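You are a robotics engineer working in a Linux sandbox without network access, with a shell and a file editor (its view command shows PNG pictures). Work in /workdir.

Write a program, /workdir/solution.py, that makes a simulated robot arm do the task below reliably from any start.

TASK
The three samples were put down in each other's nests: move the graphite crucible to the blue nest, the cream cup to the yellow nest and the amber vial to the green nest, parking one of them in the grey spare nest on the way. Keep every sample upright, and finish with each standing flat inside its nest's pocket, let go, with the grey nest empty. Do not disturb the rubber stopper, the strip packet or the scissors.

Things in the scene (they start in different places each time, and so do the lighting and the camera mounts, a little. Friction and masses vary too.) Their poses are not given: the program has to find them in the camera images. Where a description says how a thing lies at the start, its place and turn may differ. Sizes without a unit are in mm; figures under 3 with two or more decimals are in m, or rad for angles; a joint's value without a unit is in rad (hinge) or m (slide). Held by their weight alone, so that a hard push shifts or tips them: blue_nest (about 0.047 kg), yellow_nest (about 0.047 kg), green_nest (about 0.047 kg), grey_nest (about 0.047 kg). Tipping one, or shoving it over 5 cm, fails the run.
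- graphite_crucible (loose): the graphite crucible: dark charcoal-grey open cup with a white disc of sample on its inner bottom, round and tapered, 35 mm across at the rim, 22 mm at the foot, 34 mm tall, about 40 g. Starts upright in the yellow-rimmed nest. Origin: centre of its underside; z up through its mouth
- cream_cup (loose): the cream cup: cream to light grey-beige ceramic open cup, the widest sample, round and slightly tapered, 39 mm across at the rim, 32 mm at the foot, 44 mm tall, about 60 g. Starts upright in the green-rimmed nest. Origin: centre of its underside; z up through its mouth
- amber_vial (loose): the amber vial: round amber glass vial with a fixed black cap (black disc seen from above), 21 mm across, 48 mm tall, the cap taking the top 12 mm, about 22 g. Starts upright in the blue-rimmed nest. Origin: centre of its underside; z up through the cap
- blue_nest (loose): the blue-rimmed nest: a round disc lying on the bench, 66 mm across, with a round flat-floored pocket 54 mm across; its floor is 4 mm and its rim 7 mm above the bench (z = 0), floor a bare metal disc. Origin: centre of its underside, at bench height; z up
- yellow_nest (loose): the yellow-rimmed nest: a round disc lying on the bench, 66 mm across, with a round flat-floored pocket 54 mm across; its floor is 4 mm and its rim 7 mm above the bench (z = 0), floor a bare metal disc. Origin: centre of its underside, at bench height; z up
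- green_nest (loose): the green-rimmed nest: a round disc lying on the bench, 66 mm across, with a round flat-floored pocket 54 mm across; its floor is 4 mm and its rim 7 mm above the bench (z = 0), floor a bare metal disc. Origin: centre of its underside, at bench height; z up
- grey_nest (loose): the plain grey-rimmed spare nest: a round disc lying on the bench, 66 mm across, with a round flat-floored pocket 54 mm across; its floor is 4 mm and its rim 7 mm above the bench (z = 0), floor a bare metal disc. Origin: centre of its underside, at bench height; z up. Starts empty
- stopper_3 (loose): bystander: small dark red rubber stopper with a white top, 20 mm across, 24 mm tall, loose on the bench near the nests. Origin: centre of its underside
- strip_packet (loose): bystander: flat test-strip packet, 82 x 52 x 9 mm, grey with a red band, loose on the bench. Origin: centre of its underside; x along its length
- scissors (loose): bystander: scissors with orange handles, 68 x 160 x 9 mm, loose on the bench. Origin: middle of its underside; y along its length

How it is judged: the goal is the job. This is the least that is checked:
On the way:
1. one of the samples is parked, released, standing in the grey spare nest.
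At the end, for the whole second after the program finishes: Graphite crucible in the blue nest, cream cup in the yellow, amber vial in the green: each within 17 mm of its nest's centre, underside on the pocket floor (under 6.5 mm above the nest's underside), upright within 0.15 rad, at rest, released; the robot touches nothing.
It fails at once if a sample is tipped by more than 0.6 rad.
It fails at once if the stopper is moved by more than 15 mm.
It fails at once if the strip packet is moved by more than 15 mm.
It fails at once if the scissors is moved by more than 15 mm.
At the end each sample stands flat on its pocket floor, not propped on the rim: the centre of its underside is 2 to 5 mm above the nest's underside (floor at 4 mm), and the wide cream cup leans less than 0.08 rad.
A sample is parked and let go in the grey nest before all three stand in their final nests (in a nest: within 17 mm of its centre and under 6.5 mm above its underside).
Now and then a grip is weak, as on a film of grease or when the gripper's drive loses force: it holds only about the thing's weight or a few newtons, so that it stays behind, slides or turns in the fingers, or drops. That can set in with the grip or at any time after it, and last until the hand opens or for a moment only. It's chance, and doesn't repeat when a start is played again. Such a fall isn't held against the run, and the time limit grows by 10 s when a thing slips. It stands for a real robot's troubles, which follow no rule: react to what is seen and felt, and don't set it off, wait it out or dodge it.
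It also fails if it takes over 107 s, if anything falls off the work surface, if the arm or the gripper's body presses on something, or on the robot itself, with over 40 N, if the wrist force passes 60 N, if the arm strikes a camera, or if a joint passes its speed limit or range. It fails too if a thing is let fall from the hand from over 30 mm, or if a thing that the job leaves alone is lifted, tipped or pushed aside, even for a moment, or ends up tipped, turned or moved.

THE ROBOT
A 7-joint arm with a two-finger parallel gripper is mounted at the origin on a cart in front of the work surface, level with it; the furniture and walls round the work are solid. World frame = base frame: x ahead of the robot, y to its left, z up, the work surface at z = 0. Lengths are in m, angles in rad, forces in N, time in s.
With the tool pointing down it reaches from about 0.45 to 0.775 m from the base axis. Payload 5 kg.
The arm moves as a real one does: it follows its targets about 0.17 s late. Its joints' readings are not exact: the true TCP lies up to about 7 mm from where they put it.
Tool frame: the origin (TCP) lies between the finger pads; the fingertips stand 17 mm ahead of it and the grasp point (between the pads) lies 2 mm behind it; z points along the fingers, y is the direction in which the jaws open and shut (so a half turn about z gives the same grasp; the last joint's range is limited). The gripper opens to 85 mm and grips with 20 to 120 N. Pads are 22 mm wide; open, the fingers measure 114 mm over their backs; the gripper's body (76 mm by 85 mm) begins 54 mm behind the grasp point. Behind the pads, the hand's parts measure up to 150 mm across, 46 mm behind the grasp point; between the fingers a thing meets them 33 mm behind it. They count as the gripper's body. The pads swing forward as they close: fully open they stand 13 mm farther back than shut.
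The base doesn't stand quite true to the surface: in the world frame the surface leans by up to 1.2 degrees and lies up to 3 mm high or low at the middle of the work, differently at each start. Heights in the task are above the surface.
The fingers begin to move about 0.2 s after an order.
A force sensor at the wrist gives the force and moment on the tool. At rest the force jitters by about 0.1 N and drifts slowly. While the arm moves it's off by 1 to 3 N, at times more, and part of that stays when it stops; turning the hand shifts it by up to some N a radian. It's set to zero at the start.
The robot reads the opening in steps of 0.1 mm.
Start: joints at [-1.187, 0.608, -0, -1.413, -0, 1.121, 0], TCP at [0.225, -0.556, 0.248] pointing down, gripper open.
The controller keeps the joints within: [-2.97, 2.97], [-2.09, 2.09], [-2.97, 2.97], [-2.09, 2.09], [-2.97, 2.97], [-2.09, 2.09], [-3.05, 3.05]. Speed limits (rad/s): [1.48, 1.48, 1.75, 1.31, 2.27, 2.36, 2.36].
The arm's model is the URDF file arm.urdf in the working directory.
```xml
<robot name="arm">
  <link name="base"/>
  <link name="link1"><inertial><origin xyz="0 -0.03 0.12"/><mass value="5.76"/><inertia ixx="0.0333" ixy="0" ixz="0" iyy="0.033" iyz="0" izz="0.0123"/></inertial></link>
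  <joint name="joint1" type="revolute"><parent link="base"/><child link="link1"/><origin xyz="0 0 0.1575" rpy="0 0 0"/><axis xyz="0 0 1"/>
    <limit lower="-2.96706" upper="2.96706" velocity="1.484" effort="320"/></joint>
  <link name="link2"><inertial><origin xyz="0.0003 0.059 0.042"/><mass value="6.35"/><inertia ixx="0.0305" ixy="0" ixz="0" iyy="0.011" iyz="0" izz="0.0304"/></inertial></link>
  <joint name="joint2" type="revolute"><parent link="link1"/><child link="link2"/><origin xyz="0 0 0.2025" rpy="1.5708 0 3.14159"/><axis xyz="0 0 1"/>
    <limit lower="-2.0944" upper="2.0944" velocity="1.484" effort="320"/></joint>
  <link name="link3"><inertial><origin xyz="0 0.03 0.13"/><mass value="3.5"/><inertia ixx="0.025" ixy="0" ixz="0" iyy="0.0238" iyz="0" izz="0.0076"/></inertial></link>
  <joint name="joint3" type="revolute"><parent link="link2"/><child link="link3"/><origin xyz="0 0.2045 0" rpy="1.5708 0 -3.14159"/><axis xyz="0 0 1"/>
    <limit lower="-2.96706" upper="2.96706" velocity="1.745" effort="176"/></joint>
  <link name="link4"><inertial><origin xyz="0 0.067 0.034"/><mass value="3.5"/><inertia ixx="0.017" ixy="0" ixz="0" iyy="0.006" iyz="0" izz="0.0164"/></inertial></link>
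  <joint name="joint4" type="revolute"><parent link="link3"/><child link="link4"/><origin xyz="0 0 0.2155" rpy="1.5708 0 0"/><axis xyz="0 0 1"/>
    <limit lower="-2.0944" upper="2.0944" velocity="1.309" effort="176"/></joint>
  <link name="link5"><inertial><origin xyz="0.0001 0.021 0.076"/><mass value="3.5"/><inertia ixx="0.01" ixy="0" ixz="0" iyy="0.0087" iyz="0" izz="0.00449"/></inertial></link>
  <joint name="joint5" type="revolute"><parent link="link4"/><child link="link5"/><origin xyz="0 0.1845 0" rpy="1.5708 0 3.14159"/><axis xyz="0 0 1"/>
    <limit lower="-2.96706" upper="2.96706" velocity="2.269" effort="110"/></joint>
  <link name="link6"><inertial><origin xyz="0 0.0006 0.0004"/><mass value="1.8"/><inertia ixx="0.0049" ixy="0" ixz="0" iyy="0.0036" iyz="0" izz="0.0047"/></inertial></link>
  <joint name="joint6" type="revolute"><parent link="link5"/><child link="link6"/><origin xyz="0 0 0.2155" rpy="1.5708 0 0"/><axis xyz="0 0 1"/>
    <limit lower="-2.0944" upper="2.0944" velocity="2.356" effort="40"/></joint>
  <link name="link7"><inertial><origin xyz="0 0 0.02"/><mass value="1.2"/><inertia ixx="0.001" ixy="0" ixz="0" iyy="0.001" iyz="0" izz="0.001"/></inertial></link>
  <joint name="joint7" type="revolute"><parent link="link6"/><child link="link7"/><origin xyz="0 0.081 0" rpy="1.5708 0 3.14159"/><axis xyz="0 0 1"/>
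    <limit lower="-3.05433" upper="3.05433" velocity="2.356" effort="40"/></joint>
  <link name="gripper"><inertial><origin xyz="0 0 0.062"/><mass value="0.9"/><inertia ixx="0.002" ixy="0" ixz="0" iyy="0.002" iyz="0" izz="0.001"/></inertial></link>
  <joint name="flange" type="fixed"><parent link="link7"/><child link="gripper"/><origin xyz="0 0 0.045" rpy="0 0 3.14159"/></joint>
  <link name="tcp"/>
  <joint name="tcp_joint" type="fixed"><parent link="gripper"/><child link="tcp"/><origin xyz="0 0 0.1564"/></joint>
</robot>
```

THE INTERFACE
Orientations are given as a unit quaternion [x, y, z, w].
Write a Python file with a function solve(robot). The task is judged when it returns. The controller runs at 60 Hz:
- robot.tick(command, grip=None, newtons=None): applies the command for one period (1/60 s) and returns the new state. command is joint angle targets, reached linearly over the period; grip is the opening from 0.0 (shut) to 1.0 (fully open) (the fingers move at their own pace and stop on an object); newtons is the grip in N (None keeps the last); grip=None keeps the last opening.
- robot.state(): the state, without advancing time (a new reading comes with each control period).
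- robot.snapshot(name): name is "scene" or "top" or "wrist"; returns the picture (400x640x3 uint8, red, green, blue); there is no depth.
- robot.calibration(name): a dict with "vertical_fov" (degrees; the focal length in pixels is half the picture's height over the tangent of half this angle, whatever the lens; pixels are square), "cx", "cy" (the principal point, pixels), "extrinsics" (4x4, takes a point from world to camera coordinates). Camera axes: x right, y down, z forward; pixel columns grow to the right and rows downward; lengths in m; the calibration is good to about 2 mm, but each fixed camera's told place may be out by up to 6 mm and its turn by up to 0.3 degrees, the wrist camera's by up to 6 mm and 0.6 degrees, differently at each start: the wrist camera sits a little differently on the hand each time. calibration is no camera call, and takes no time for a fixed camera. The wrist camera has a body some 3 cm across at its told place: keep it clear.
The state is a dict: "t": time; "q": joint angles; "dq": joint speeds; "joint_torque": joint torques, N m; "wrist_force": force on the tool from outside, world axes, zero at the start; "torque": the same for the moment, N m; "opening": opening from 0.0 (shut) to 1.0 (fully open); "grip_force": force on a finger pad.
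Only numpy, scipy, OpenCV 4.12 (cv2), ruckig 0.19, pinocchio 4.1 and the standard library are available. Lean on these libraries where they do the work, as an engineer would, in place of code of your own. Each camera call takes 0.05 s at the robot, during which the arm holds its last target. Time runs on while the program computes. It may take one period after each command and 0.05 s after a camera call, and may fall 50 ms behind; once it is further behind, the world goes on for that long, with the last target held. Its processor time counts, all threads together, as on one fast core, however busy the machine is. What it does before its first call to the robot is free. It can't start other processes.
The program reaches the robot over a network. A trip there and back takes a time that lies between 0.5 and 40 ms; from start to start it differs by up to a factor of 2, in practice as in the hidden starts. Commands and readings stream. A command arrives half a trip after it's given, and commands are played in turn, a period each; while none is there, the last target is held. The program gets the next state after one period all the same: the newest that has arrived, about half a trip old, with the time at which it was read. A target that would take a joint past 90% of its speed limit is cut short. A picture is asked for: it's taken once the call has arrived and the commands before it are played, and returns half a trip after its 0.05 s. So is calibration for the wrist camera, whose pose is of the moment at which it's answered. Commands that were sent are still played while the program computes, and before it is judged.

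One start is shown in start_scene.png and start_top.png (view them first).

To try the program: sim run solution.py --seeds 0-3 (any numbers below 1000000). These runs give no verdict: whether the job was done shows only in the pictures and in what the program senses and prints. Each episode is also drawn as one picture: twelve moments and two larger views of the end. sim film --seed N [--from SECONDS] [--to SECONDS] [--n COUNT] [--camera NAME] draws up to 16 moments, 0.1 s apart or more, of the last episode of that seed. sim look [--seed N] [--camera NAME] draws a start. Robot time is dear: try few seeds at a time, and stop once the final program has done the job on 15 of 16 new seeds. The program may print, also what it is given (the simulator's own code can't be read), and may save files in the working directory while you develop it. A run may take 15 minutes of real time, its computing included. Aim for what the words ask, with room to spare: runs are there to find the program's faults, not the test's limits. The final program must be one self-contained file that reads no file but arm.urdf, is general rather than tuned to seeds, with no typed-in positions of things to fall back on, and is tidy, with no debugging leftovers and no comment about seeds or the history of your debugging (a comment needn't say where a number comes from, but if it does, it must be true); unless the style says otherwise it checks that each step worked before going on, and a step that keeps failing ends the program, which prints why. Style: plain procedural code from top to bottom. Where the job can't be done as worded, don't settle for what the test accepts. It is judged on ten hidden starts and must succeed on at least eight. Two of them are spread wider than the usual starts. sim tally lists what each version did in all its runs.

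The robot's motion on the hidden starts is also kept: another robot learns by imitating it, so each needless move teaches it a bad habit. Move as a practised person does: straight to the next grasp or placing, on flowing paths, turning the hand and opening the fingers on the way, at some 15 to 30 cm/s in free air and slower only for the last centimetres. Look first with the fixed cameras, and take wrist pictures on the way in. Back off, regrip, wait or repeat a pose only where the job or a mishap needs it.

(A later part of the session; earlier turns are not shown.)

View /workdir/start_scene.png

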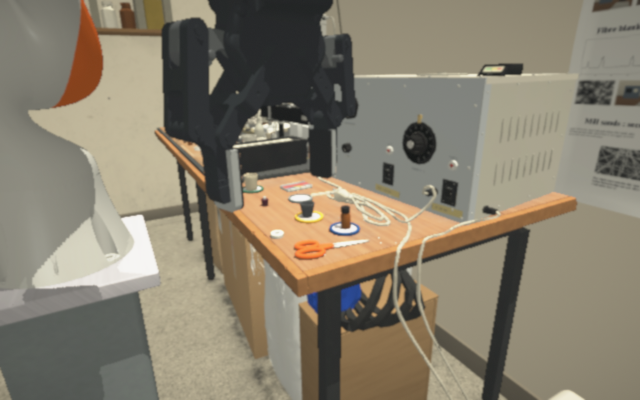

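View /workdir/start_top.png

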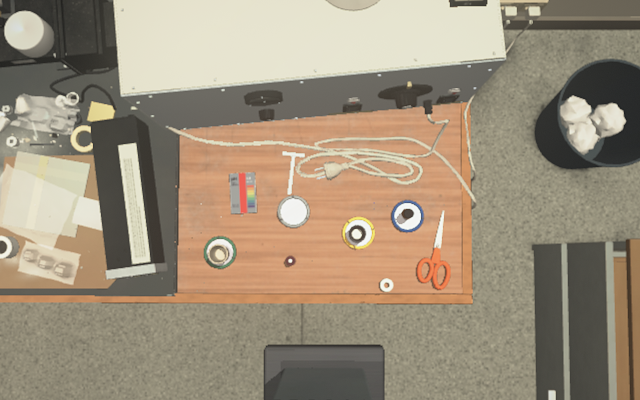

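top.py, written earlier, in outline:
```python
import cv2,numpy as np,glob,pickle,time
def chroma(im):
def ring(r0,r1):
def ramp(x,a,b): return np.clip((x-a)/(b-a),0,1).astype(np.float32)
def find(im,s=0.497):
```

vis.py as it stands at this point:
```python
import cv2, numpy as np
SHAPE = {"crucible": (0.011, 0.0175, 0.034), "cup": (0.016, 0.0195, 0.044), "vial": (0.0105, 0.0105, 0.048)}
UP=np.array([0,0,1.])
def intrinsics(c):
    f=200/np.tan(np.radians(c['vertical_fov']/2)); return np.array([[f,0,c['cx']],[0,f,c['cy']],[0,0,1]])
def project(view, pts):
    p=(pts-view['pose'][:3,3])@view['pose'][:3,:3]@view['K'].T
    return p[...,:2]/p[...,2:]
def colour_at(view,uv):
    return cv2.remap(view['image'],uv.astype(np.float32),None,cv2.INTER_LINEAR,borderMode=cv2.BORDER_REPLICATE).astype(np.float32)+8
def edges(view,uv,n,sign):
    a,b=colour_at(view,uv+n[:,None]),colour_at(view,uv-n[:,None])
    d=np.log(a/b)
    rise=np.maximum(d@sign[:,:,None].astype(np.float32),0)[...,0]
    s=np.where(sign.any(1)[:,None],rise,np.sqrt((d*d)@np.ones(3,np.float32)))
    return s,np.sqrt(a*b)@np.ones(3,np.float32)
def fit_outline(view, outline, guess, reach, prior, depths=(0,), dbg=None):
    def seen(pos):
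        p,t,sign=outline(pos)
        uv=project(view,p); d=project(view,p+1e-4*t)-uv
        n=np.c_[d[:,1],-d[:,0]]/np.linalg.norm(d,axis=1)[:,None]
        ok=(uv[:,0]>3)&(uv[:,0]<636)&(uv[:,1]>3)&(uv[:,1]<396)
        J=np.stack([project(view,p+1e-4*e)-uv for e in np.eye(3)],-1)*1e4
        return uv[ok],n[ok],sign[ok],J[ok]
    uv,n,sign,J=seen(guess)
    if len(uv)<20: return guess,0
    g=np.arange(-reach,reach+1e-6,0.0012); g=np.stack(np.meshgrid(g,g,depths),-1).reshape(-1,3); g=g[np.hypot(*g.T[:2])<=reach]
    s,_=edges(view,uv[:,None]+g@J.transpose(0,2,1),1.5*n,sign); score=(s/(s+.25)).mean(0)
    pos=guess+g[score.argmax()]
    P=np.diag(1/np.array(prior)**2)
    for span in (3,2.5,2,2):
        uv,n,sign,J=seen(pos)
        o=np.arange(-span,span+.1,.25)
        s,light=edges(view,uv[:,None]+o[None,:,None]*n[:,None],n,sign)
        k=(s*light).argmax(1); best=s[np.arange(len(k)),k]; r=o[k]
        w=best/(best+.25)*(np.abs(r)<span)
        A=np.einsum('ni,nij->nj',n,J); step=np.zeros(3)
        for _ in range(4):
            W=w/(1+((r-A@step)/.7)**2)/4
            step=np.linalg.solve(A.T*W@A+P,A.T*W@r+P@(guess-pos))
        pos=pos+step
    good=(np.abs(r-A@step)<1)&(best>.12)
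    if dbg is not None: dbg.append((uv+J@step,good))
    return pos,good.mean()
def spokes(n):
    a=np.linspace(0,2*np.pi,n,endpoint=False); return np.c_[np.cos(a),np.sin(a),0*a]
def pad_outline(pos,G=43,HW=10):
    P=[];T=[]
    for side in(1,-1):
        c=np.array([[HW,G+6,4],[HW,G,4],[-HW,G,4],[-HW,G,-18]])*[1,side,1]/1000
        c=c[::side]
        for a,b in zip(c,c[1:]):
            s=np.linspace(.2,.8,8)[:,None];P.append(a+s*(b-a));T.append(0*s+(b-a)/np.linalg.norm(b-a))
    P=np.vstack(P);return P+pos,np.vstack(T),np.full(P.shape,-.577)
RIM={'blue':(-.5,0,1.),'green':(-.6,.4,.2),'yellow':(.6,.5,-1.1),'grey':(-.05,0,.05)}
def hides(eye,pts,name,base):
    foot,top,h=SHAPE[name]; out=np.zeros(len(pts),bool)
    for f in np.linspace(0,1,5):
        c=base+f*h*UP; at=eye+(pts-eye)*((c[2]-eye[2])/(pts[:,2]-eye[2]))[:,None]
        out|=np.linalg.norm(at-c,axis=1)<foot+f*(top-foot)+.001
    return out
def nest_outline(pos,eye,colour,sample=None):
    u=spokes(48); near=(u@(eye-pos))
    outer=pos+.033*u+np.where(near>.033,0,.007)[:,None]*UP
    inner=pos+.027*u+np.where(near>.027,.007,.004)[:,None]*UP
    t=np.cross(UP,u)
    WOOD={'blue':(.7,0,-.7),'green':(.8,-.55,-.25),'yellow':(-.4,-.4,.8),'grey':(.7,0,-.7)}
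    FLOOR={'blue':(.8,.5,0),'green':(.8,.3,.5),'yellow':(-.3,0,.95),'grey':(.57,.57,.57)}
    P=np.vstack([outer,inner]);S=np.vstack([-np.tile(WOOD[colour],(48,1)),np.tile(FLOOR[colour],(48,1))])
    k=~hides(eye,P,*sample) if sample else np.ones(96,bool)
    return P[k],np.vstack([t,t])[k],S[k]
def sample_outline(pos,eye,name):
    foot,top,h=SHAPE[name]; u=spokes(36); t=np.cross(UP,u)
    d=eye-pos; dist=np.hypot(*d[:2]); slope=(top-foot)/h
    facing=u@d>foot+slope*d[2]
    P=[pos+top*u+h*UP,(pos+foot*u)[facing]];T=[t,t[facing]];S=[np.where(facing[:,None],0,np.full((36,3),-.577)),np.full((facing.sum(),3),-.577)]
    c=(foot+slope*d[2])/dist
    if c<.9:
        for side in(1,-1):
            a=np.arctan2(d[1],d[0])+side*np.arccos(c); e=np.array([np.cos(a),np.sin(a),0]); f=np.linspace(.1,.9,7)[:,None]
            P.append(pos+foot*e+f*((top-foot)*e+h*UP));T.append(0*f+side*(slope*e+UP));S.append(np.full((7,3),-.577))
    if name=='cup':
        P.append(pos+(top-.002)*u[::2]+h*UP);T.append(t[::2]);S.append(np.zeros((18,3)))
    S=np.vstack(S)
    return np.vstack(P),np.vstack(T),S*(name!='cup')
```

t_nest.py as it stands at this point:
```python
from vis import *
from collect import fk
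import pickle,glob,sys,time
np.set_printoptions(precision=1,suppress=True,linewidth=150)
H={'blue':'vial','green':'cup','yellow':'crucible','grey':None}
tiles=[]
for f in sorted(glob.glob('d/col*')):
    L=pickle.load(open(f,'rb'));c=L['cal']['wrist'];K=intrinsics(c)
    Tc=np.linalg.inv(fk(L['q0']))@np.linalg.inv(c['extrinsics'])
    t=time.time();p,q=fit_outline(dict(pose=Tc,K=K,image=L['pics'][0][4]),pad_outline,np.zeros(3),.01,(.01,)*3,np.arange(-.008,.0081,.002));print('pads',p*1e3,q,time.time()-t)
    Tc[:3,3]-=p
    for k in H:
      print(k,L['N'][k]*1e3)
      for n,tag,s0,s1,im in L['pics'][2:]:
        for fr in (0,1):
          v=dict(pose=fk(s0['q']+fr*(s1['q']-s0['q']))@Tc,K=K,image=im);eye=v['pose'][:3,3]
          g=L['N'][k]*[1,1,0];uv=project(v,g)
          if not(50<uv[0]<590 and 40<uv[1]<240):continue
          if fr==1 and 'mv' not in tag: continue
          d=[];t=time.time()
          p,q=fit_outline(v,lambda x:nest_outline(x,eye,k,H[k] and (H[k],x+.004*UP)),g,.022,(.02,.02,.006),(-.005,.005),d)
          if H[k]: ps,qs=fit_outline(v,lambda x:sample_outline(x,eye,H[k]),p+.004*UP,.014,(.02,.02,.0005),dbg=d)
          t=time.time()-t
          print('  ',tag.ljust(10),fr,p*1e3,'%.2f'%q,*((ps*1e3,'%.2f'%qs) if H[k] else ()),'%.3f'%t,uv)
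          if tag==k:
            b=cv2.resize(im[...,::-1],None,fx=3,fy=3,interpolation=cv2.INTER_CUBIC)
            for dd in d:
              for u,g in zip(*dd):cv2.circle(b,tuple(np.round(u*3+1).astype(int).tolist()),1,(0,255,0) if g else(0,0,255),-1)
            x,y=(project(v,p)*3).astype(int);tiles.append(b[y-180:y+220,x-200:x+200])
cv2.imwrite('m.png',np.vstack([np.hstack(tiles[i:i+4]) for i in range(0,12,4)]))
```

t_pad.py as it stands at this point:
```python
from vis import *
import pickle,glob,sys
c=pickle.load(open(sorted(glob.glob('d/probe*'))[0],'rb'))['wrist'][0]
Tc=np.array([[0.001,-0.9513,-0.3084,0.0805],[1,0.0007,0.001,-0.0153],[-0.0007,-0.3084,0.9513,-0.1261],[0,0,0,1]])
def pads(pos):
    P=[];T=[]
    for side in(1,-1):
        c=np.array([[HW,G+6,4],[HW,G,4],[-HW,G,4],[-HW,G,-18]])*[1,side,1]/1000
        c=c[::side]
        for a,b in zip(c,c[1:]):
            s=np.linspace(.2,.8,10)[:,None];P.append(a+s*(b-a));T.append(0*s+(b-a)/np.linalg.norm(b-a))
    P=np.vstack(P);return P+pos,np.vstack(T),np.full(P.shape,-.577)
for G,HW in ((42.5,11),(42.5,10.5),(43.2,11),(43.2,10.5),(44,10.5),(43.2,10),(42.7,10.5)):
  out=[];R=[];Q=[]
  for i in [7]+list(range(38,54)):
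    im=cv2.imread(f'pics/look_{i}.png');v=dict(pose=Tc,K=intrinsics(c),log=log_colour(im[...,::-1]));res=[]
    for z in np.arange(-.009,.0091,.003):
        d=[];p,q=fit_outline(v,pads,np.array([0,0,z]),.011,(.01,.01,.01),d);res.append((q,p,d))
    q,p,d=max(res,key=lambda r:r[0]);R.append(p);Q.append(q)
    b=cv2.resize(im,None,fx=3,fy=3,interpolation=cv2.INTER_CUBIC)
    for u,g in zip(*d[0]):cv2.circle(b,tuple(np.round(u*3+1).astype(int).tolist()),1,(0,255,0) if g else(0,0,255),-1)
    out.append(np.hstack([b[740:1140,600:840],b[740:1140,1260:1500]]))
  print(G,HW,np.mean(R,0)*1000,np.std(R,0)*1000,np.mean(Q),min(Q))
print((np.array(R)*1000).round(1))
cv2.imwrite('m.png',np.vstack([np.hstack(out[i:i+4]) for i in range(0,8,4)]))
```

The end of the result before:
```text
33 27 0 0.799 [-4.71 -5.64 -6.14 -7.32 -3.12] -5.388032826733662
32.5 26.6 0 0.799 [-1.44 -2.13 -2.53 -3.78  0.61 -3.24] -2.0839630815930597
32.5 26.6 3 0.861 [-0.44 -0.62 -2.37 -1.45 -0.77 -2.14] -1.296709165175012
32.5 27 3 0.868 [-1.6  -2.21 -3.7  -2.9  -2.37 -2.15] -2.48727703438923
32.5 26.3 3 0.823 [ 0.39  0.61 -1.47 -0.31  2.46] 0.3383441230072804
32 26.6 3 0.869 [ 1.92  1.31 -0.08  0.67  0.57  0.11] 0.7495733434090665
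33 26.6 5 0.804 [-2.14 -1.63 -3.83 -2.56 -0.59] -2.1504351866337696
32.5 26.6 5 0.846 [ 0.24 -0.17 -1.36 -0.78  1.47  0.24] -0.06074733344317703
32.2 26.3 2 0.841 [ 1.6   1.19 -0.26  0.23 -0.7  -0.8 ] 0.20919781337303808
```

```bash
cd /workdir; cat > solution.py <<'E'
"""Move three samples into their own nests, parking one in the spare nest on the way.

The top camera gives the layout. The wrist camera, located on the hand from its view of the
finger pads, corrects each approach on the way in. Each set-down ends by touch.

A hand pose is (x, y, z, yaw, tilt): the TCP, the turn about the vertical, and the lean about
the jaws' axis. A thing's position is the centre of its underside.
"""
import cv2
import numpy as np
import pinocchio as pin
import ruckig

DT = 1 / 60
UP = np.array([0.0, 0.0, 1.0])

# The job. "hold" is the TCP's height above the underside of the gripped sample.
SAMPLES = {
    "crucible": dict(foot=0.011, top=0.0175, height=0.034, width=0.035, hold=0.025,
                     start="yellow", home="blue"),
    "cup": dict(foot=0.016, top=0.0195, height=0.044, width=0.039, hold=0.030,
                start="green", home="yellow"),
    "vial": dict(foot=0.0103, top=0.0095, height=0.048, width=0.021, hold=0.027,
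                 start="blue", home="green"),
}
FLOOR, RIM = 0.004, 0.007
RIM_OUTER, RIM_INNER = 0.0322, 0.0266       # radii of the rim's visible edges
STOPPER_RADIUS, STOPPER_HEIGHT = 0.010, 0.024
ATTEMPTS = 4

# The arm and the hand.
MODEL = pin.buildModelFromUrdf("arm.urdf")
DATA = MODEL.createData()
TCP = MODEL.getFrameId("tcp")
MOVING_JOINTS = [0, 1, 3, 4, 5, 6]          # joint 3 stays put, which keeps the elbow up
WRIST_TO_TCP = 0.282
INNER_REACH = 0.425                         # the wrist stays this far from the base axis
HAND_TURN = 2.9                             # last joint: camera on the base's side of the hand
STROKE = 0.085
JAW_ROOM = 0.024                            # opening beyond a sample's width
GRIP_NEWTONS = 20
PICTURE_AGE = 0.06                          # of a picture, when the camera call returns

# Motion.
SPEED, ACCELERATION, JERK = 0.28, 0.8, 4.0
RISE_SPEED, CREEP_SPEED = 0.18, 0.015
TURN_SPEED = 1.5
LOOK_HEIGHT = 0.105                         # TCP above the bench: the fingers clear every sample
TOUCH_NEWTONS, BUMP_NEWTONS = 3.0, 12.0

# Direction in log RGB in which the colour changes from a nest's rim to the bench and to its floor.
RIM_TO_BENCH = {"blue": (0.7, 0, -0.7), "green": (0.8, -0.55, -0.25),
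                "yellow": (-0.4, -0.4, 0.8), "grey": (0.7, 0, -0.7)}
RIM_TO_FLOOR = {"blue": (0.8, 0.5, 0), "green": (0.8, 0.3, 0.5),
                "yellow": (-0.3, 0, 0.95), "grey": (0.58, 0.58, 0.58)}
DARKER = np.full(3, -0.58)


class JobFailed(Exception):
    """A step could not be done; the message says why."""


# ---------------------------------------------------------------- kinematics

def tool_frame(q):
    pin.framesForwardKinematics(MODEL, DATA, np.asarray(q))
    return DATA.oMf[TCP].homogeneous.copy()


def joints_for(pose, q):
    """Joint angles for a hand pose, by Newton steps from the nearby angles q."""
    goal = pin.SE3(pin.rpy.rpyToMatrix(np.pi, -pose[4], pose[3]), pose[:3].copy())
    q = q.copy()
    for _ in range(2):
        error = pin.log6(pin.SE3(tool_frame(q)).actInv(goal)).vector
        jacobian = pin.computeFrameJacobian(MODEL, DATA, q, TCP)
        q[MOVING_JOINTS] += np.linalg.solve(jacobian[:, MOVING_JOINTS], error)
    return np.clip(q, MODEL.lowerPositionLimit + 0.01, MODEL.upperPositionLimit - 0.01)


def distance_to_segment(point, a, b):
    along = np.clip((point - a) @ (b - a) / max((b - a) @ (b - a), 1e-9), 0, 1)
    return np.linalg.norm(point - a - along * (b - a))


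# ---------------------------------------------------------------- cameras and outline fitting

def camera_matrix(calibration):
    focal = 200 / np.tan(np.radians(calibration["vertical_fov"]) / 2)
    return np.array([[focal, 0, calibration["cx"]], [0, focal, calibration["cy"]], [0, 0, 1]])


def top_view(robot):
    calibration = robot.calibration("top")
    return dict(image=robot.snapshot("top"), matrix=camera_matrix(calibration),
                pose=np.linalg.inv(calibration["extrinsics"]), hand=None)


def wrist_view(arm):
    """A wrist picture, with the camera's pose at the moment it was taken."""
    before = arm["robot"].state()
    image = arm["robot"].snapshot("wrist")
    after = arm["state"] = arm["robot"].state()
    share = 1 - PICTURE_AGE / max(after["t"] - before["t"], PICTURE_AGE)
    hand = tool_frame(before["q"] + share * (after["q"] - before["q"]))
    return dict(image=image, matrix=arm["matrix"], pose=hand @ arm["mount"], hand=hand,
                gap=before["opening"] * STROKE)


def project(view, points):
    rays = (points - view["pose"][:3, 3]) @ view["pose"][:3, :3] @ view["matrix"].T
    return rays[..., :2] / rays[..., 2:]


def point_at_height(view, pixel, z):
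    eye = view["pose"][:3, 3]
    ray = view["pose"][:3, :3] @ np.linalg.solve(view["matrix"], [*pixel, 1])
    return eye + ray * (z - eye[2]) / ray[2]


def in_sight(view, pixels):
    """Which pixels lie in the picture and not behind the fingers."""
    u, v = pixels.T
    inside = (u > 3) & (u < 636) & (v > 3) & (v < 396)
    if view["hand"] is None:
        return inside
    half, reach = view["gap"] / 2, 0.018 - 0.013 * (view["gap"] / STROKE) ** 2
    tips = np.array([[0.011, -half, reach, 1], [0.011, half, reach, 1]]) @ view["hand"].T
    left, right = project(view, tips[:, :3])
    return inside & ((v < left[1]) | ((u > left[0]) & (u < right[0])))


def edge_strength(view, pixels, steps, changes):
    """Log-colour contrast across each pixel, and the brightness there.

    Row i of pixels is tested across steps[i], for the colour change changes[i] (any, if zero).
    """
    ahead, behind = (
        cv2.remap(view["image"], (pixels + side * steps[:, None]).astype(np.float32), None,
                  cv2.INTER_LINEAR, borderMode=cv2.BORDER_REPLICATE).astype(np.float32) + 8
        for side in (1, -1))
    contrast = np.log(ahead / behind)
    ones = np.ones(3, np.float32)
    expected = np.maximum(contrast @ changes[:, :, None].astype(np.float32), 0)[..., 0]
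    strength = np.where(changes.any(1)[:, None], expected, np.sqrt(contrast ** 2 @ ones))
    return strength, np.sqrt(ahead * behind) @ ones


def draw_outline(view, outline, position):
    """An outline's visible pixels, their normals, colour changes and motion with position."""
    points, tangents, changes = outline(position)
    pixels = project(view, points)
    along = project(view, points + 1e-4 * tangents) - pixels
    normals = np.c_[along[:, 1], -along[:, 0]] / np.linalg.norm(along, axis=1)[:, None]
    motion = np.stack([project(view, points + 1e-4 * axis) - pixels for axis in np.eye(3)], -1) / 1e-4
    keep = in_sight(view, pixels)
    return pixels[keep], normals[keep], changes[keep], motion[keep]


def fit_outline(view, outline, guess, reach, spread, heights=(0,)):
    """Place an outline on the picture's edges: a grid search, then robust least squares.

    The search covers `reach` sideways and the given `heights`; `spread` is the guess's standard
    deviation along each axis. Returns the position and the share of the outline that lies on edges.
    """
    pixels, normals, changes, motion = draw_outline(view, outline, guess)
    if len(pixels) < 20:
        return guess, 0.0
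    line = 0.0012 * np.arange(-int(reach / 0.0012), int(reach / 0.0012) + 1)
    shifts = np.stack(np.meshgrid(line, line, heights), -1).reshape(-1, 3)
    shifts = shifts[np.hypot(shifts[:, 0], shifts[:, 1]) <= reach]
    strength, _ = edge_strength(view, pixels[:, None] + shifts @ motion.transpose(0, 2, 1),
                                1.5 * normals, changes)
    position = guess + shifts[(strength / (strength + 0.25)).mean(0).argmax()]

    prior = np.diag(1 / np.square(spread))
    for span in (3, 2.5, 2):
        pixels, normals, changes, motion = draw_outline(view, outline, position)
        if len(pixels) < 20:
            return guess, 0.0
        offsets = np.arange(-span, span + 0.1, 0.25)
        strength, light = edge_strength(view, pixels[:, None] + offsets[:, None] * normals[:, None],
                                        normals, changes)
        peak = (strength * light).argmax(1)
        miss, strength = offsets[peak], strength[np.arange(len(peak)), peak]
        trust = strength / (strength + 0.25) * (np.abs(miss) < span) / 4
        slope = np.einsum("ni,nij->nj", normals, motion)
        step = np.zeros(3)
        for _ in range(4):
            weighted = slope.T * trust / (1 + ((miss - slope @ step) / 0.7) ** 2)
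            step = np.linalg.solve(weighted @ slope + prior, weighted @ miss + prior @ (guess - position))
        position = position + step
    return position, np.mean((np.abs(miss - slope @ step) < 1) & (strength > 0.12))


# An outline is (points, tangents, colour change across the edge from its right to its left).

def spokes(count):
    angles = np.linspace(0, 2 * np.pi, count, endpoint=False)
    return np.c_[np.cos(angles), np.sin(angles), np.zeros(count)]


def pad_outline(shift):
    """The edges of the two fully open pads, in the tool frame."""
    points, tangents = [], []
    share = np.linspace(0.2, 0.8, 8)[:, None]
    for side in (1, -1):
        corners = np.array([[10, 49, 4], [10, 43, 4], [-10, 43, 4], [-10, 43, -18]]) * [1, side, 1] / 1000
        corners = corners[::side]
        for a, b in zip(corners, corners[1:]):
            points.append(a + share * (b - a))
            tangents.append(np.tile((b - a) / np.linalg.norm(b - a), (len(share), 1)))
    points = np.vstack(points)
    return points + shift, np.vstack(tangents), np.tile(DARKER, (len(points), 1))


def hidden_by(name, position, eye, points):
    """Which of the points a sample hides from the eye."""
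    shape = SAMPLES[name]
    hidden = np.zeros(len(points), bool)
    for share in np.linspace(0, 1, 5):
        centre = position + share * shape["height"] * UP
        crossing = eye + (points - eye) * ((centre[2] - eye[2]) / (points[:, 2] - eye[2]))[:, None]
        radius = shape["foot"] + share * (shape["top"] - shape["foot"])
        hidden |= np.linalg.norm(crossing - centre, axis=1) < radius + 0.001
    return hidden


def nest_outline(colour, position, eye, name, sample_position):
    """The rim's outer and inner edges, less what the named sample hides."""
    out = spokes(48)
    toward = out @ (eye - position)
    outer = position + RIM_OUTER * out + np.where(toward > RIM_OUTER, 0.003, RIM)[:, None] * UP
    inner = position + RIM_INNER * out + np.where(toward > RIM_INNER, RIM, FLOOR)[:, None] * UP
    points = np.vstack([outer, inner])
    tangents = np.tile(np.cross(UP, out), (2, 1))
    changes = np.repeat([np.negative(RIM_TO_BENCH[colour]), RIM_TO_FLOOR[colour]], len(out), axis=0)
    keep = ~hidden_by(name, sample_position, eye, points)
    return points[keep], tangents[keep], changes[keep]


def sample_outline(name, position, eye):
    """An upright sample's top edge, the near side of its foot, and its two flanks."""
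    foot, top, height = (SAMPLES[name][key] for key in ("foot", "top", "height"))
    out = spokes(36)
    around = np.cross(UP, out)
    sight = eye - position
    taper = (top - foot) / height
    cone_radius = foot + taper * sight[2]
    near = out @ sight > cone_radius
    shown = ~near if name == "vial" else np.ones(len(out), bool)     # the black cap has no near edge
    points = [(position + top * out + height * UP)[shown], (position + foot * out)[near]]
    tangents = [around[shown], around[near]]
    silhouette = [~near[shown], near[near]]
    if abs(cone_radius) < 0.9 * np.hypot(sight[0], sight[1]):
        share = np.linspace(0.1, 0.9, 7)[:, None]
        for side in (1, -1):
            angle = np.arctan2(sight[1], sight[0]) + side * np.arccos(cone_radius / np.hypot(sight[0], sight[1]))
            flank = np.array([np.cos(angle), np.sin(angle), 0])
            points.append(position + foot * flank + share * height * (taper * flank + UP))
            tangents.append(np.tile(side * (taper * flank + UP), (len(share), 1)))
            silhouette.append(np.ones(len(share), bool))
    if name == "cup":                       # pale like its background, but its lip's inner edge shows
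        points.append(position + (top - 0.002) * out[::2] + height * UP)
        tangents.append(around[::2])
        points = np.vstack(points)
        return points, np.vstack(tangents), np.zeros(points.shape)
    return np.vstack(points), np.vstack(tangents), np.concatenate(silhouette)[:, None] * DARKER


def find_nest(view, colour, guess, reach, name, sample_position):
    """The nest near the guess, or None. The named sample may stand in front of it."""
    eye = view["pose"][:3, 3]
    position, support = fit_outline(
        view, lambda at: nest_outline(colour, at, eye, name, sample_position), guess, reach,
        (reach, reach, reach / 3), (-reach / 4, reach / 4))
    return position if support > 0.25 else None


def find_sample(view, name, guess, reach):
    """The sample standing upright near the guess and at its height, or None."""
    eye = view["pose"][:3, 3]
    position, support = fit_outline(view, lambda at: sample_outline(name, at, eye), guess, reach,
                                    (reach, reach, 0.001))
    return position if support > 0.4 else None


# ---------------------------------------------------------------- first look

def locate_wrist_camera(arm):
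    """Correct the camera's told place on the hand by where it sees the open pads."""
    view = dict(image=arm["robot"].snapshot("wrist"), matrix=arm["matrix"], pose=arm["mount"], hand=None)
    shift, support = fit_outline(view, pad_outline, np.zeros(3), 0.01, (0.01, 0.01, 0.01),
                                 np.linspace(-0.008, 0.008, 9))
    if support < 0.5:
        raise JobFailed("the wrist camera does not show the finger pads")
    arm["mount"][:3, 3] -= shift


def ramp(values, low, high):
    return np.clip((values - low) / (high - low), 0, 1)


def ring_mean(picture, inner, outer, scale):
    """The mean over a ring round every pixel; scale is in pixels per metre."""
    size = int(outer * scale) + 1
    radius = np.hypot(*np.mgrid[-size:size + 1, -size:size + 1])
    ring = ramp(outer * scale - radius, -0.5, 0.5) * (ramp(radius - inner * scale, -0.5, 0.5) if inner else 1)
    return cv2.filter2D(picture, -1, (ring / ring.sum()).astype(np.float32))


def survey(view):
    """Find the nests, the samples in them and the stopper in the top camera's picture."""
    red, green, blue = cv2.split(np.log(view["image"].astype(np.float32) + 8))
    warm, yellowish, light = red - green, green - blue, (red + green + blue) / 3
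    wood = ramp(warm, 0.15, 0.25) * ramp(yellowish, 0.1, 0.2)

    bench = cv2.morphologyEx((wood > 0.5).astype(np.uint8), cv2.MORPH_CLOSE, np.ones((9, 9)))
    bench = cv2.morphologyEx(bench, cv2.MORPH_OPEN, np.ones((21, 21)))
    contours = cv2.findContours(bench, cv2.RETR_EXTERNAL, cv2.CHAIN_APPROX_SIMPLE)[0]
    if not contours:
        raise JobFailed("the top camera does not show the bench")
    hull = cv2.convexHull(max(contours, key=cv2.contourArea))
    left, top, width, height = cv2.boundingRect(hull)
    crop = np.s_[top:top + height, left:left + width]
    free = cv2.fillConvexPoly(np.zeros_like(bench), hull, 1)[crop].copy()
    warm, yellowish, light, wood = warm[crop], yellowish[crop], light[crop], wood[crop]
    scale = view["matrix"][0, 0] / view["pose"][2, 3]

    def mean(picture, inner, outer):
        return ring_mean(picture, inner, outer, scale)

    def take_best(score, least, z):
        _, best, _, pixel = cv2.minMaxLoc(score * free)
        cv2.circle(free, pixel, int(0.045 * scale), 0, -1)
        return point_at_height(view, np.add(pixel, (left, top)), z) - z * UP if best > least else None

    rims = {"blue": ramp(-yellowish, 0.1, 0.35) * ramp(-warm, 0, 0.2),
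            "green": ramp(-warm, 0.1, 0.3) * ramp(yellowish, -0.1, 0.05),
            "yellow": ramp(yellowish - warm, 0.3, 0.55) * ramp(warm, -0.2, -0.1)}
    nests = {colour: take_best(mean(rim, 0.027, 0.033) - mean(rim, 0.036, 0.042), 0.1, RIM)
             for colour, rim in rims.items()}
    bright_floor = np.clip(mean(light, 0, 0.026) - mean(light, 0.028, 0.033), -0.3, 0.3)
    nests["grey"] = take_best(mean(1 - wood, 0, 0.032) - mean(1 - wood, 0.035, 0.041) / 2 + bright_floor, 0.6, RIM)
    for colour, position in nests.items():
        if position is None:
            raise JobFailed(f"the top camera does not show the {colour} nest")

    body = mean(light, 0.005, 0.010)
    stopper = take_best(np.minimum(mean(light, 0.013, 0.019) - body, mean(light, 0, 0.003) - body),
                        0.2, STOPPER_HEIGHT)

    samples = {}
    for name, shape in SAMPLES.items():
        centre = nests[shape["start"]] + FLOOR * UP
        found = find_sample(view, name, centre, 0.012)
        samples[name] = centre if found is None else found
    return dict(nests=nests, samples=samples, stopper=stopper, aligned=False,
                standing_in={name: shape["start"] for name, shape in SAMPLES.items()})


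def plan_job(scene, hand):
    """The four moves (sample, nest), parking the sample that makes the way shortest."""
    owner = {shape["home"]: name for name, shape in SAMPLES.items()}
    plans = []
    for parked, shape in SAMPLES.items():
        second = owner[shape["start"]]
        third = owner[SAMPLES[second]["start"]]
        moves = [(parked, "grey")] + [(name, SAMPLES[name]["home"]) for name in (second, third, parked)]
        sources = [SAMPLES[name]["start"] for name in (parked, second, third)] + ["grey"]
        stops = [hand[:2]] + [scene["nests"][colour][:2]
                              for source, (_, target) in zip(sources, moves) for colour in (source, target)]
        plans.append((np.linalg.norm(np.diff(stops, axis=0), axis=1).sum(), moves))
    return min(plans)[1]


# ---------------------------------------------------------------- motion

def command(arm, pose):
    arm["pose"] = pose
    arm["q"] = joints_for(pose, arm["q"])
    arm["state"] = arm["robot"].tick(arm["q"], arm["gap"] / STROKE, GRIP_NEWTONS)


def pause(arm, seconds):
    for _ in range(round(seconds / DT)):
        command(arm, arm["pose"])


def jaw_gap(arm):
    return arm["state"]["opening"] * STROKE


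def plan_move(arm, goal, cruise, gap):
    """A move up to the height `cruise`, across, and down to the goal, with rounded corners.

    The way across is straight, or bowed outward where the arm can't fold tightly enough. The
    goal's x, y and z may be changed in flight. The jaws are set to `gap` on the way.
    """
    start, end = arm["pose"].copy(), np.array(goal)
    length = max(np.linalg.norm((end - start)[:2]), abs(end[3] - start[3]) * SPEED / TURN_SPEED, 1e-4)
    share = np.linspace(0.05, 0.95, 19)[:, None]
    line = start + share * (end - start)
    middle = line[len(line) // 2, :2]
    outward = np.r_[middle / np.linalg.norm(middle), 0, 0, 0]
    for bow in np.arange(0, 0.2, 0.002):
        path = line + 4 * share * (1 - share) * bow * outward
        if np.all(np.hypot(path[:, 0], path[:, 1]) + WRIST_TO_TCP * path[:, 4] >= INNER_REACH):
            break

    limits = ruckig.InputParameter(1)
    limits.target_position = [length]
    limits.max_velocity, limits.max_acceleration, limits.max_jerk = [SPEED], [ACCELERATION], [JERK]
    across = ruckig.Trajectory(1)
    ruckig.Ruckig(1).calculate(limits, across)

    trim = ruckig.InputParameter(3)         # the sideways correction, and the height
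    trim.current_position = [0, 0, start[2]]
    trim.synchronization = ruckig.Synchronization.No
    trim.max_acceleration, trim.max_jerk = [ACCELERATION] * 3, [2 * JERK, 2 * JERK, JERK]
    return dict(start=start, end=end, goal=end[:3].copy(), bow=bow * outward, cruise=cruise, gap=gap,
                length=length, across=across, time=0.0, descending=False, trim=trim,
                generator=ruckig.Ruckig(3, DT), output=ruckig.OutputParameter(3))


def fly(arm, move, until_left=None):
    """Play a move to its end, or until its way across has `until_left` seconds to go.

    Returns None, or the mishap that interrupted it: "lost" or "bumped".
    """
    trim, duration = move["trim"], move["across"].duration
    sink_speed = (move["start"][2] - move["cruise"]) / duration
    rest_force = arm["state"]["wrist_force"]
    while until_left is None or duration - move["time"] > until_left:
        if move["time"] > 0 or arm["pose"][2] > move["cruise"] - 0.02:
            move["time"] += DT
            arm["gap"] = move["gap"]
        correction = move["goal"][:2] - move["end"][:2]
        lined_up = np.linalg.norm(correction - trim.current_position[:2]) < 0.005
        move["descending"] |= move["time"] > 0 and duration - move["time"] < 0.3
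        if not move["descending"]:
            z = move["cruise"]
        else:
            z = move["goal"][2] if lined_up else max(move["goal"][2], move["cruise"] - 0.03)
        gliding = sink_speed > 0.01 and not move["descending"]
        trim.target_position = [*correction, z]
        trim.max_velocity = [0.1, 0.1, sink_speed if gliding else RISE_SPEED]
        result = move["generator"].update(trim, move["output"])
        move["output"].pass_to_input(trim)

        share = move["across"].at_time(min(move["time"], duration))[0][0] / move["length"]
        pose = move["start"] + share * (move["end"] - move["start"]) + 4 * share * (1 - share) * move["bow"]
        pose[:2] += trim.current_position[:2]
        pose[2] = trim.current_position[2]
        command(arm, pose)

        if arm["held"] and jaw_gap(arm) < arm["held"] - 0.008:
            return "lost"
        if move["descending"] and (arm["state"]["wrist_force"] - rest_force)[2] > BUMP_NEWTONS:
            return "bumped"
        if move["time"] >= duration and result == ruckig.Result.Finished:
            break
    return None


def yield_to_contact(arm):
    """Take the target back up to where the hand is, so that it stops pressing."""
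    command(arm, np.r_[arm["pose"][:2], tool_frame(arm["state"]["q"])[2, 3], arm["pose"][3:]])


def lower_to_touch(arm, depth):
    """Creep down, by `depth` at most, until the wrist feels the load rest. True if it did."""
    forces = [arm["state"]["wrist_force"][2]]
    for _ in range(round(depth / CREEP_SPEED / DT)):
        command(arm, arm["pose"] - [0, 0, CREEP_SPEED * DT, 0, 0])
        forces.append(arm["state"]["wrist_force"][2])
        if forces[-1] - min(forces[-15:]) > TOUCH_NEWTONS:
            yield_to_contact(arm)
            return True
    return False


def obstacles(scene, name):
    """(position, radius, height) of the tall things other than the named sample."""
    things = [(position, SAMPLES[other]["width"] / 2, FLOOR + SAMPLES[other]["height"])
              for other, position in scene["samples"].items() if other != name]
    if scene["stopper"] is not None:
        things.append((scene["stopper"], STOPPER_RADIUS, STOPPER_HEIGHT))
    return things


def choose_yaw(scene, name, position):
    """The usual turn of the hand, or the nearest to it that gives the open fingers room."""
    usual = np.arctan2(position[1], position[0]) - HAND_TURN
    half_span = (SAMPLES[name]["width"] + JAW_ROOM) / 2 + 0.015

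    def cost(turn):
        jaw = half_span * np.array([-np.sin(usual + turn), np.cos(usual + turn)])
        room = min(distance_to_segment(at[:2], position[:2] - jaw, position[:2] + jaw) - radius
                   for at, radius, _ in obstacles(scene, name))
        return turn + 200 * max(0, 0.025 - room)

    return usual + min(np.arange(0, 1.2, 0.1), key=cost)


def choose_tilt(*positions):
    """The least lean with which the hand reaches all the positions, with some room to spare."""
    nearest = min(np.hypot(position[0], position[1]) for position in positions)
    return max(0, INNER_REACH + 0.007 - nearest) / WRIST_TO_TCP


def carrying_height(scene, name, source, target):
    """The TCP's height that takes the sample just clear of whatever stands along the way."""
    tallest = max([0.009] + [height for at, radius, height in obstacles(scene, name)
                             if distance_to_segment(at[:2], source[:2], target[:2]) < radius + 0.055])
    return max(source[2], target[2]) - FLOOR + tallest + 0.018 + SAMPLES[name]["hold"]


# ---------------------------------------------------------------- the steps of the job

def sight_sample(view, scene, name):
    """Update the sample's position, and its nest's, from a wrist picture. True if it was seen."""
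    colour = scene["standing_in"][name]
    if colour:
        old = scene["nests"][colour]
        nest = find_nest(view, colour, old, 0.010 if scene["aligned"] else 0.024, name, scene["samples"][name])
        if nest is not None and not scene["aligned"]:
            # The top camera's error is much the same all over the bench.
            for position in [*scene["nests"].values(), *scene["samples"].values(), scene["stopper"]]:
                if position is not None:
                    position += nest - old if position is not old else 0
            scene["aligned"] = True
        elif nest is not None:
            scene["samples"][name] += nest - old
        if nest is not None:
            scene["nests"][colour] = nest
    found = find_sample(view, name, scene["samples"][name], 0.010 if scene["aligned"] else 0.024)
    if found is not None:
        scene["samples"][name] = found
    return found is not None


def pick(arm, scene, name, target):
    """Fly to the sample and grip it. Returns None, or what went wrong."""
    shape = SAMPLES[name]
    position = scene["samples"][name]
    cruise = position[2] - FLOOR + LOOK_HEIGHT
    goal = [*(position + shape["hold"] * UP), choose_yaw(scene, name, position), choose_tilt(position, target)]
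    move = plan_move(arm, goal, cruise, shape["width"] + JAW_ROOM)
    for time_left in (0.15,) if scene["aligned"] else (0.55, 0.15):
        fly(arm, move, time_left)
        seen = sight_sample(wrist_view(arm), scene, name)
        move["goal"] = scene["samples"][name] + shape["hold"] * UP
    if not seen:
        move["goal"][2] = cruise
        fly(arm, move)
        return "it is not standing where it was expected"
    if fly(arm, move):
        yield_to_contact(arm)
        return "the fingers met something on the way down"

    arm["gap"] = 0.0
    gaps = []
    while len(gaps) < 90 and not (len(gaps) > 15 and gaps[-4] - gaps[-1] < 0.0003
                                  and arm["state"]["grip_force"] > GRIP_NEWTONS / 2):
        pause(arm, DT)
        gaps.append(jaw_gap(arm))
    if abs(jaw_gap(arm) - shape["width"]) > 0.005:
        release(arm, name)
        return "the fingers did not close on it"
    arm["held"] = jaw_gap(arm)
    return None


def release(arm, name):
    arm["held"] = None
    arm["gap"] = SAMPLES[name]["width"] + JAW_ROOM
    for _ in range(90):
        pause(arm, DT)
        if jaw_gap(arm) > arm["gap"] - 0.008:
            return
    raise JobFailed("the fingers do not open")


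def place(arm, scene, name, colour):
    """Carry the gripped sample to the nest and stand it there. Returns None, or what went wrong."""
    hold = SAMPLES[name]["hold"]
    source, floor = scene["samples"][name], scene["nests"][colour] + FLOOR * UP
    goal = [*(floor + (hold + 0.004) * UP), choose_yaw(scene, name, floor), arm["pose"][4]]
    move = plan_move(arm, goal, carrying_height(scene, name, source, floor), 0.0)
    mishap = fly(arm, move, 0.3)
    if not mishap:
        view = wrist_view(arm)
        nest = find_nest(view, colour, scene["nests"][colour], 0.010, name, view["hand"][:3, 3] - hold * UP)
        if nest is not None:
            scene["nests"][colour] = nest
            floor = nest + FLOOR * UP
            move["goal"] = floor + (hold + 0.004) * UP
        mishap = fly(arm, move)
    if mishap == "lost":
        raise JobFailed("lost")
    if mishap == "bumped":
        yield_to_contact(arm)
    else:
        lower_to_touch(arm, 0.012)
    release(arm, name)

    scene["samples"][name], scene["standing_in"][name] = floor, colour
    found = find_sample(wrist_view(arm), name, floor, 0.010)
    if found is None:
        return "it is not seen standing in the nest"
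    scene["samples"][name] = found
    return None


def move_sample(arm, scene, name, colour):
    for _ in range(ATTEMPTS):
        trouble = pick(arm, scene, name, scene["nests"][colour]) or place(arm, scene, name, colour)
        if not trouble:
            print(f"{name} stands in the {colour} nest")
            return
        print(f"{name}: {trouble}")
    raise JobFailed(f"the {name} could not be put in the {colour} nest: {trouble}")


def withdraw(arm):
    goal = arm["pose"] + [0, 0, 0.08, 0, 0]
    fly(arm, plan_move(arm, goal, goal[2], arm["gap"]))


def solve(robot):
    state = robot.state()
    q = np.array(state["q"])
    hand = tool_frame(q)
    wrist = robot.calibration("wrist")
    arm = dict(robot=robot, state=state, q=q, gap=STROKE, held=None,
               pose=np.r_[hand[:3, 3], np.arctan2(hand[1, 0], hand[0, 0]), 0.0],
               matrix=camera_matrix(wrist), mount=np.linalg.inv(wrist["extrinsics"] @ hand))
    try:
        scene = survey(top_view(robot))
        locate_wrist_camera(arm)
        for name, colour in plan_job(scene, arm["pose"]):
            move_sample(arm, scene, name, colour)
        withdraw(arm)
        print("done")
    except JobFailed as reason:
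        print(f"stopped: {reason}")
E
cat > hook.py <<'E'

# ---- development logging
import pickle as _pk, time as _tm, traceback as _tb
_solve, _fit, _low = solve, fit_outline, lower_to_touch
_L = dict(ticks=[], fits=[], pics=[], ev=[])
class _R:
    def __init__(s, r): s.r = r
    def __getattr__(s, k): return getattr(s.r, k)
    def tick(s, q, g=None, n=None):
        st = s.r.tick(q, g, n); _L['ticks'].append((q.copy(), g, st)); return st
    def snapshot(s, n):
        im = s.r.snapshot(n); _L['pics'].append((n, s.r.state()['t'], im)); return im
def fit_outline(view, outline, guess, *a, **k):
    p, q = _fit(view, outline, guess, *a, **k)
    _L['fits'].append(dict(t=_L['pics'][-1][1], view=view, guess=np.array(guess), p=p.copy(), q=q, who=outline.__qualname__.split('.')[0], var=[c.cell_contents for c in outline.__closure__ or () if isinstance(c.cell_contents, str)], px=draw_outline(view, outline, p)[0]))
    return p, q
def lower_to_touch(arm, *a):
    z = arm['pose'][2]; r = _low(arm, *a); _L['ev'].append((arm['state']['t'], 'touch', r, round((z - arm['pose'][2]) * 1e3, 1))); return r
def solve(robot):
    try: _solve(_R(robot))
    except Exception: print(_tb.format_exc())
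    nm = 'd/run_%d.pkl' % int(_tm.time() * 1000); print(nm)
    _pk.dump(_L, open(nm, 'wb'))
E
cat > rep.py <<'E'
import pickle,sys,glob,cv2,numpy as np
from solution import tool_frame
np.set_printoptions(precision=1,suppress=True,linewidth=150)
def plot(L,t0=0,t1=999):
    T=[x for x in L['ticks'] if t0<=x[2]['t']<=t1];t=np.array([x[2]['t'] for x in T]);P=np.array([tool_frame(x[2]['q'])[:3,3] for x in T]);C=np.array([tool_frame(x[0])[:3,3] for x in T])
    v=np.r_[0,np.linalg.norm(np.diff(P,axis=0),axis=1)/np.maximum(np.diff(t),1e-3)]
    rows=[('z',[P[:,2]*1e3,C[:,2]*1e3],0,130),('v',[v],0,.4),('F',list(np.array([x[2]['wrist_force'] for x in T]).T),-10,30),('gap/grip',[[x[2]['opening']*85 for x in T],[x[2]['grip_force'] for x in T]],0,85)]
    im=np.full((800,1800,3),255,np.uint8);X=(t-t[0])/(t[-1]-t[0])*1800
    for s in np.arange(np.ceil(t[0]),t[-1]):
        x=int((s-t[0])/(t[-1]-t[0])*1800);cv2.line(im,(x,0),(x,800),(220,)*3);cv2.putText(im,'%d'%s,(x,795),0,.4,(0,0,0))
    for i,(n,ys,a,b) in enumerate(rows):
        cv2.putText(im,f'{n} {a}..{b}',(0,i*200+15),0,.5,(0,0,0));cv2.line(im,(0,i*200),(1800,i*200),(0,0,0))
        for y,c in zip(ys,[(255,0,0),(0,160,0),(0,0,255)]):cv2.polylines(im,[np.c_[X,i*200+200-np.clip((np.array(y)-a)/(b-a),0,1)*200].astype(np.int32)],False,c)
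    cv2.imwrite('p.png',im)
def tiles(L):
    out={}
    for f in L['fits']:
        if f['who']=='pad_outline' or f['view']['hand'] is None and f['t']<1:continue
        k=f['t']
        if k not in out: out[k]=cv2.resize(f['view']['image'][...,::-1],None,fx=2,fy=2,interpolation=cv2.INTER_CUBIC);cv2.putText(out[k],'%.1f'%k,(450,270),0,.7,(255,255,255),2)
        for u in f['px']:cv2.circle(out[k],tuple(np.round(u*2+.5).astype(int).tolist()),1,(0,255,0) if 'nest' in f['who'] else (255,0,255),-1)
    o=[i[240:720,440:920] for i in out.values()];o+=[o[0]*0]*(-len(o)%4)
    cv2.imwrite('m.png',np.vstack([np.hstack(o[i:i+4]) for i in range(0,len(o),4)]))
if __name__=='__main__':
    f=sys.argv[1];f=sorted(glob.glob('d/run*'))[int(f)] if len(f)<5 else f;L=pickle.load(open(f,'rb'));print(f)
    for x in L['fits']:print('%.2f'%x['t'],x['who'],x['var'],x['p']*1e3,(x['p']-x['guess'])*1e3,'%.2f'%x['q'])
    print(L['ev']);plot(L,*map(float,sys.argv[2:]));tiles(L)
E
cat > go.sh <<'E'
cat solution.py hook.py > dev.py; sim run dev.py --seeds $1
E
python - <<'E'
import solution as S,pickle,glob,numpy as np,cv2,time
c,im=pickle.load(open(sorted(glob.glob('d/probe*'))[0],'rb'))['top']
v=dict(matrix=S.camera_matrix(c),pose=np.linalg.inv(c['extrinsics']),hand=None)
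import top
for i in list(range(1,7))+list(range(8,38)):
    v['image']=cv2.imread(f'pics/look_{i}.png')[...,::-1].copy();t=time.time();s=S.survey(v);t=time.time()-t;o=top.find(v['image'])[0]
    print(i,'%.3f'%t,[np.round((s['samples'][k]-s['nests'][S.SAMPLES[k]['start']])[:2]*1e3).tolist() for k in S.SAMPLES],s['stopper'] is not None and np.round(S.project(v,s['stopper']+.024*S.UP)-o['stop'][0]),np.round(S.project(v,s['nests']['grey']+.007*S.UP)-o['grey'][0]))
E
```

```text
1 0.093 [[-3.0, 0.0], [-1.0, 5.0], [1.0, 4.0]] [ 0. -0.] [0. 0.]
2 0.059 [[-4.0, -2.0], [2.0, 6.0], [4.0, 2.0]] [0. 0.] [0. 0.]
3 0.068 [[-1.0, 0.0], [-2.0, 0.0], [-2.0, 1.0]] [ 0. -0.] [0. 0.]
4 0.057 [[3.0, 2.0], [1.0, -2.0], [1.0, -6.0]] [ 0. -0.] [0. 0.]
5 0.076 [[-2.0, 4.0], [-4.0, -8.0], [3.0, 3.0]] [ 0. -0.] [ 0. -0.]
6 0.070 [[2.0, -3.0], [-5.0, 11.0], [2.0, 8.0]] [ 0. -0.] [0. 0.]
8 0.065 [[-4.0, -1.0], [-8.0, -6.0], [7.0, -1.0]] [0. 0.] [0. 0.]
9 0.060 [[2.0, -1.0], [7.0, -9.0], [3.0, 5.0]] [ 0. -0.] [0. 0.]
10 0.070 [[6.0, -1.0], [8.0, -7.0], [2.0, -0.0]] [ 0. -0.] [0. 0.]
11 0.065 [[1.0, -4.0], [5.0, 2.0], [4.0, 4.0]] [ 0. -0.] [0. 0.]
12 0.067 [[1.0, -3.0], [-2.0, 7.0], [3.0, -3.0]] [ 0. -0.] [-0.  0.]
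13 0.062 [[-1.0, -2.0], [2.0, 6.0], [4.0, -5.0]] [ 0. -0.] [0. 0.]
14 0.066 [[-3.0, -1.0], [-1.0, 10.0], [0.0, 3.0]] [ 0. -0.] [0. 0.]
15 0.063 [[1.0, -1.0], [5.0, -4.0], [-2.0, -1.0]] [ 0. -0.] [ 0. -0.]
16 0.061 [[5.0, 3.0], [-4.0, -0.0], [5.0, 2.0]] [0. 0.] [-0.  0.]
17 0.053 [[2.0, 0.0], [3.0, -10.0], [1.0, -1.0]] [ 0. -0.] [0. 0.]
18 0.058 [[-1.0, -6.0], [-9.0, -7.0], [-4.0, -3.0]] [ 0. -0.] [0. 0.]
19 0.062 [[2.0, 3.0], [9.0, 1.0], [7.0, -1.0]] [ 1. -0.] [0. 0.]
20 0.075 [[2.0, 6.0], [2.0, 2.0], [2.0, -1.0]] [ 0. -0.] [0. 0.]
21 0.077 [[2.0, 4.0], [-4.0, -3.0], [4.0, -4.0]] [ 0. -0.] [ 0. -0.]
22 0.076 [[3.0, -2.0], [-5.0, -2.0], [-2.0, 0.0]] [ 0. -0.] [0. 0.]
23 0.083 [[-2.0, -3.0], [6.0, -1.0], [1.0, 2.0]] [ 0. -0.] [-0.  0.]
24 0.077 [[5.0, -3.0], [3.0, -4.0], [2.0, 1.0]] [ 0. -0.] [0. 0.]
25 0.076 [[3.0, 1.0], [-7.0, -3.0], [-4.0, -4.0]] [ 0. -0.] [0. 0.]
26 0.077 [[1.0, -2.0], [-3.0, -2.0], [3.0, -3.0]] [ 0. -0.] [0. 0.]
27 0.077 [[0.0, -0.0], [6.0, -0.0], [2.0, -5.0]] [ 0. -0.] [-0. -0.]
28 0.085 [[1.0, 3.0], [-2.0, -9.0], [1.0, 3.0]] [ 0. -0.] [-0.  0.]
29 0.082 [[1.0, 5.0], [7.0, -9.0], [-1.0, 3.0]] [ 0. -0.] [0. 0.]
30 0.077 [[2.0, 6.0], [3.0, -4.0], [4.0, -2.0]] [ 0. -0.] [0. 0.]
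31 0.085 [[-0.0, -1.0], [6.0, 5.0], [-2.0, -1.0]] [ 0. -0.] [0. 0.]
32 0.050 [[6.0, 2.0], [-2.0, -0.0], [-0.0, -4.0]] [0. 1.] [0. 0.]
33 0.076 [[-2.0, -2.0], [-2.0, 2.0], [6.0, -2.0]] [0. 0.] [0. 0.]
34 0.073 [[-1.0, 6.0], [-6.0, 0.0], [-3.0, 6.0]] [ 0. -0.] [ 0. -0.]
35 0.087 [[-2.0, -4.0], [-3.0, 1.0], [-3.0, -2.0]] [ 0. -0.] [0. 0.]
36 0.086 [[4.0, 4.0], [-2.0, 0.0], [-6.0, -2.0]] [ 0. -1.] [0. 0.]
37 0.088 [[1.0, 1.0], [-3.0, 2.0], [2.0, -3.0]] [ 0. -0.] [-0.  0.]
```

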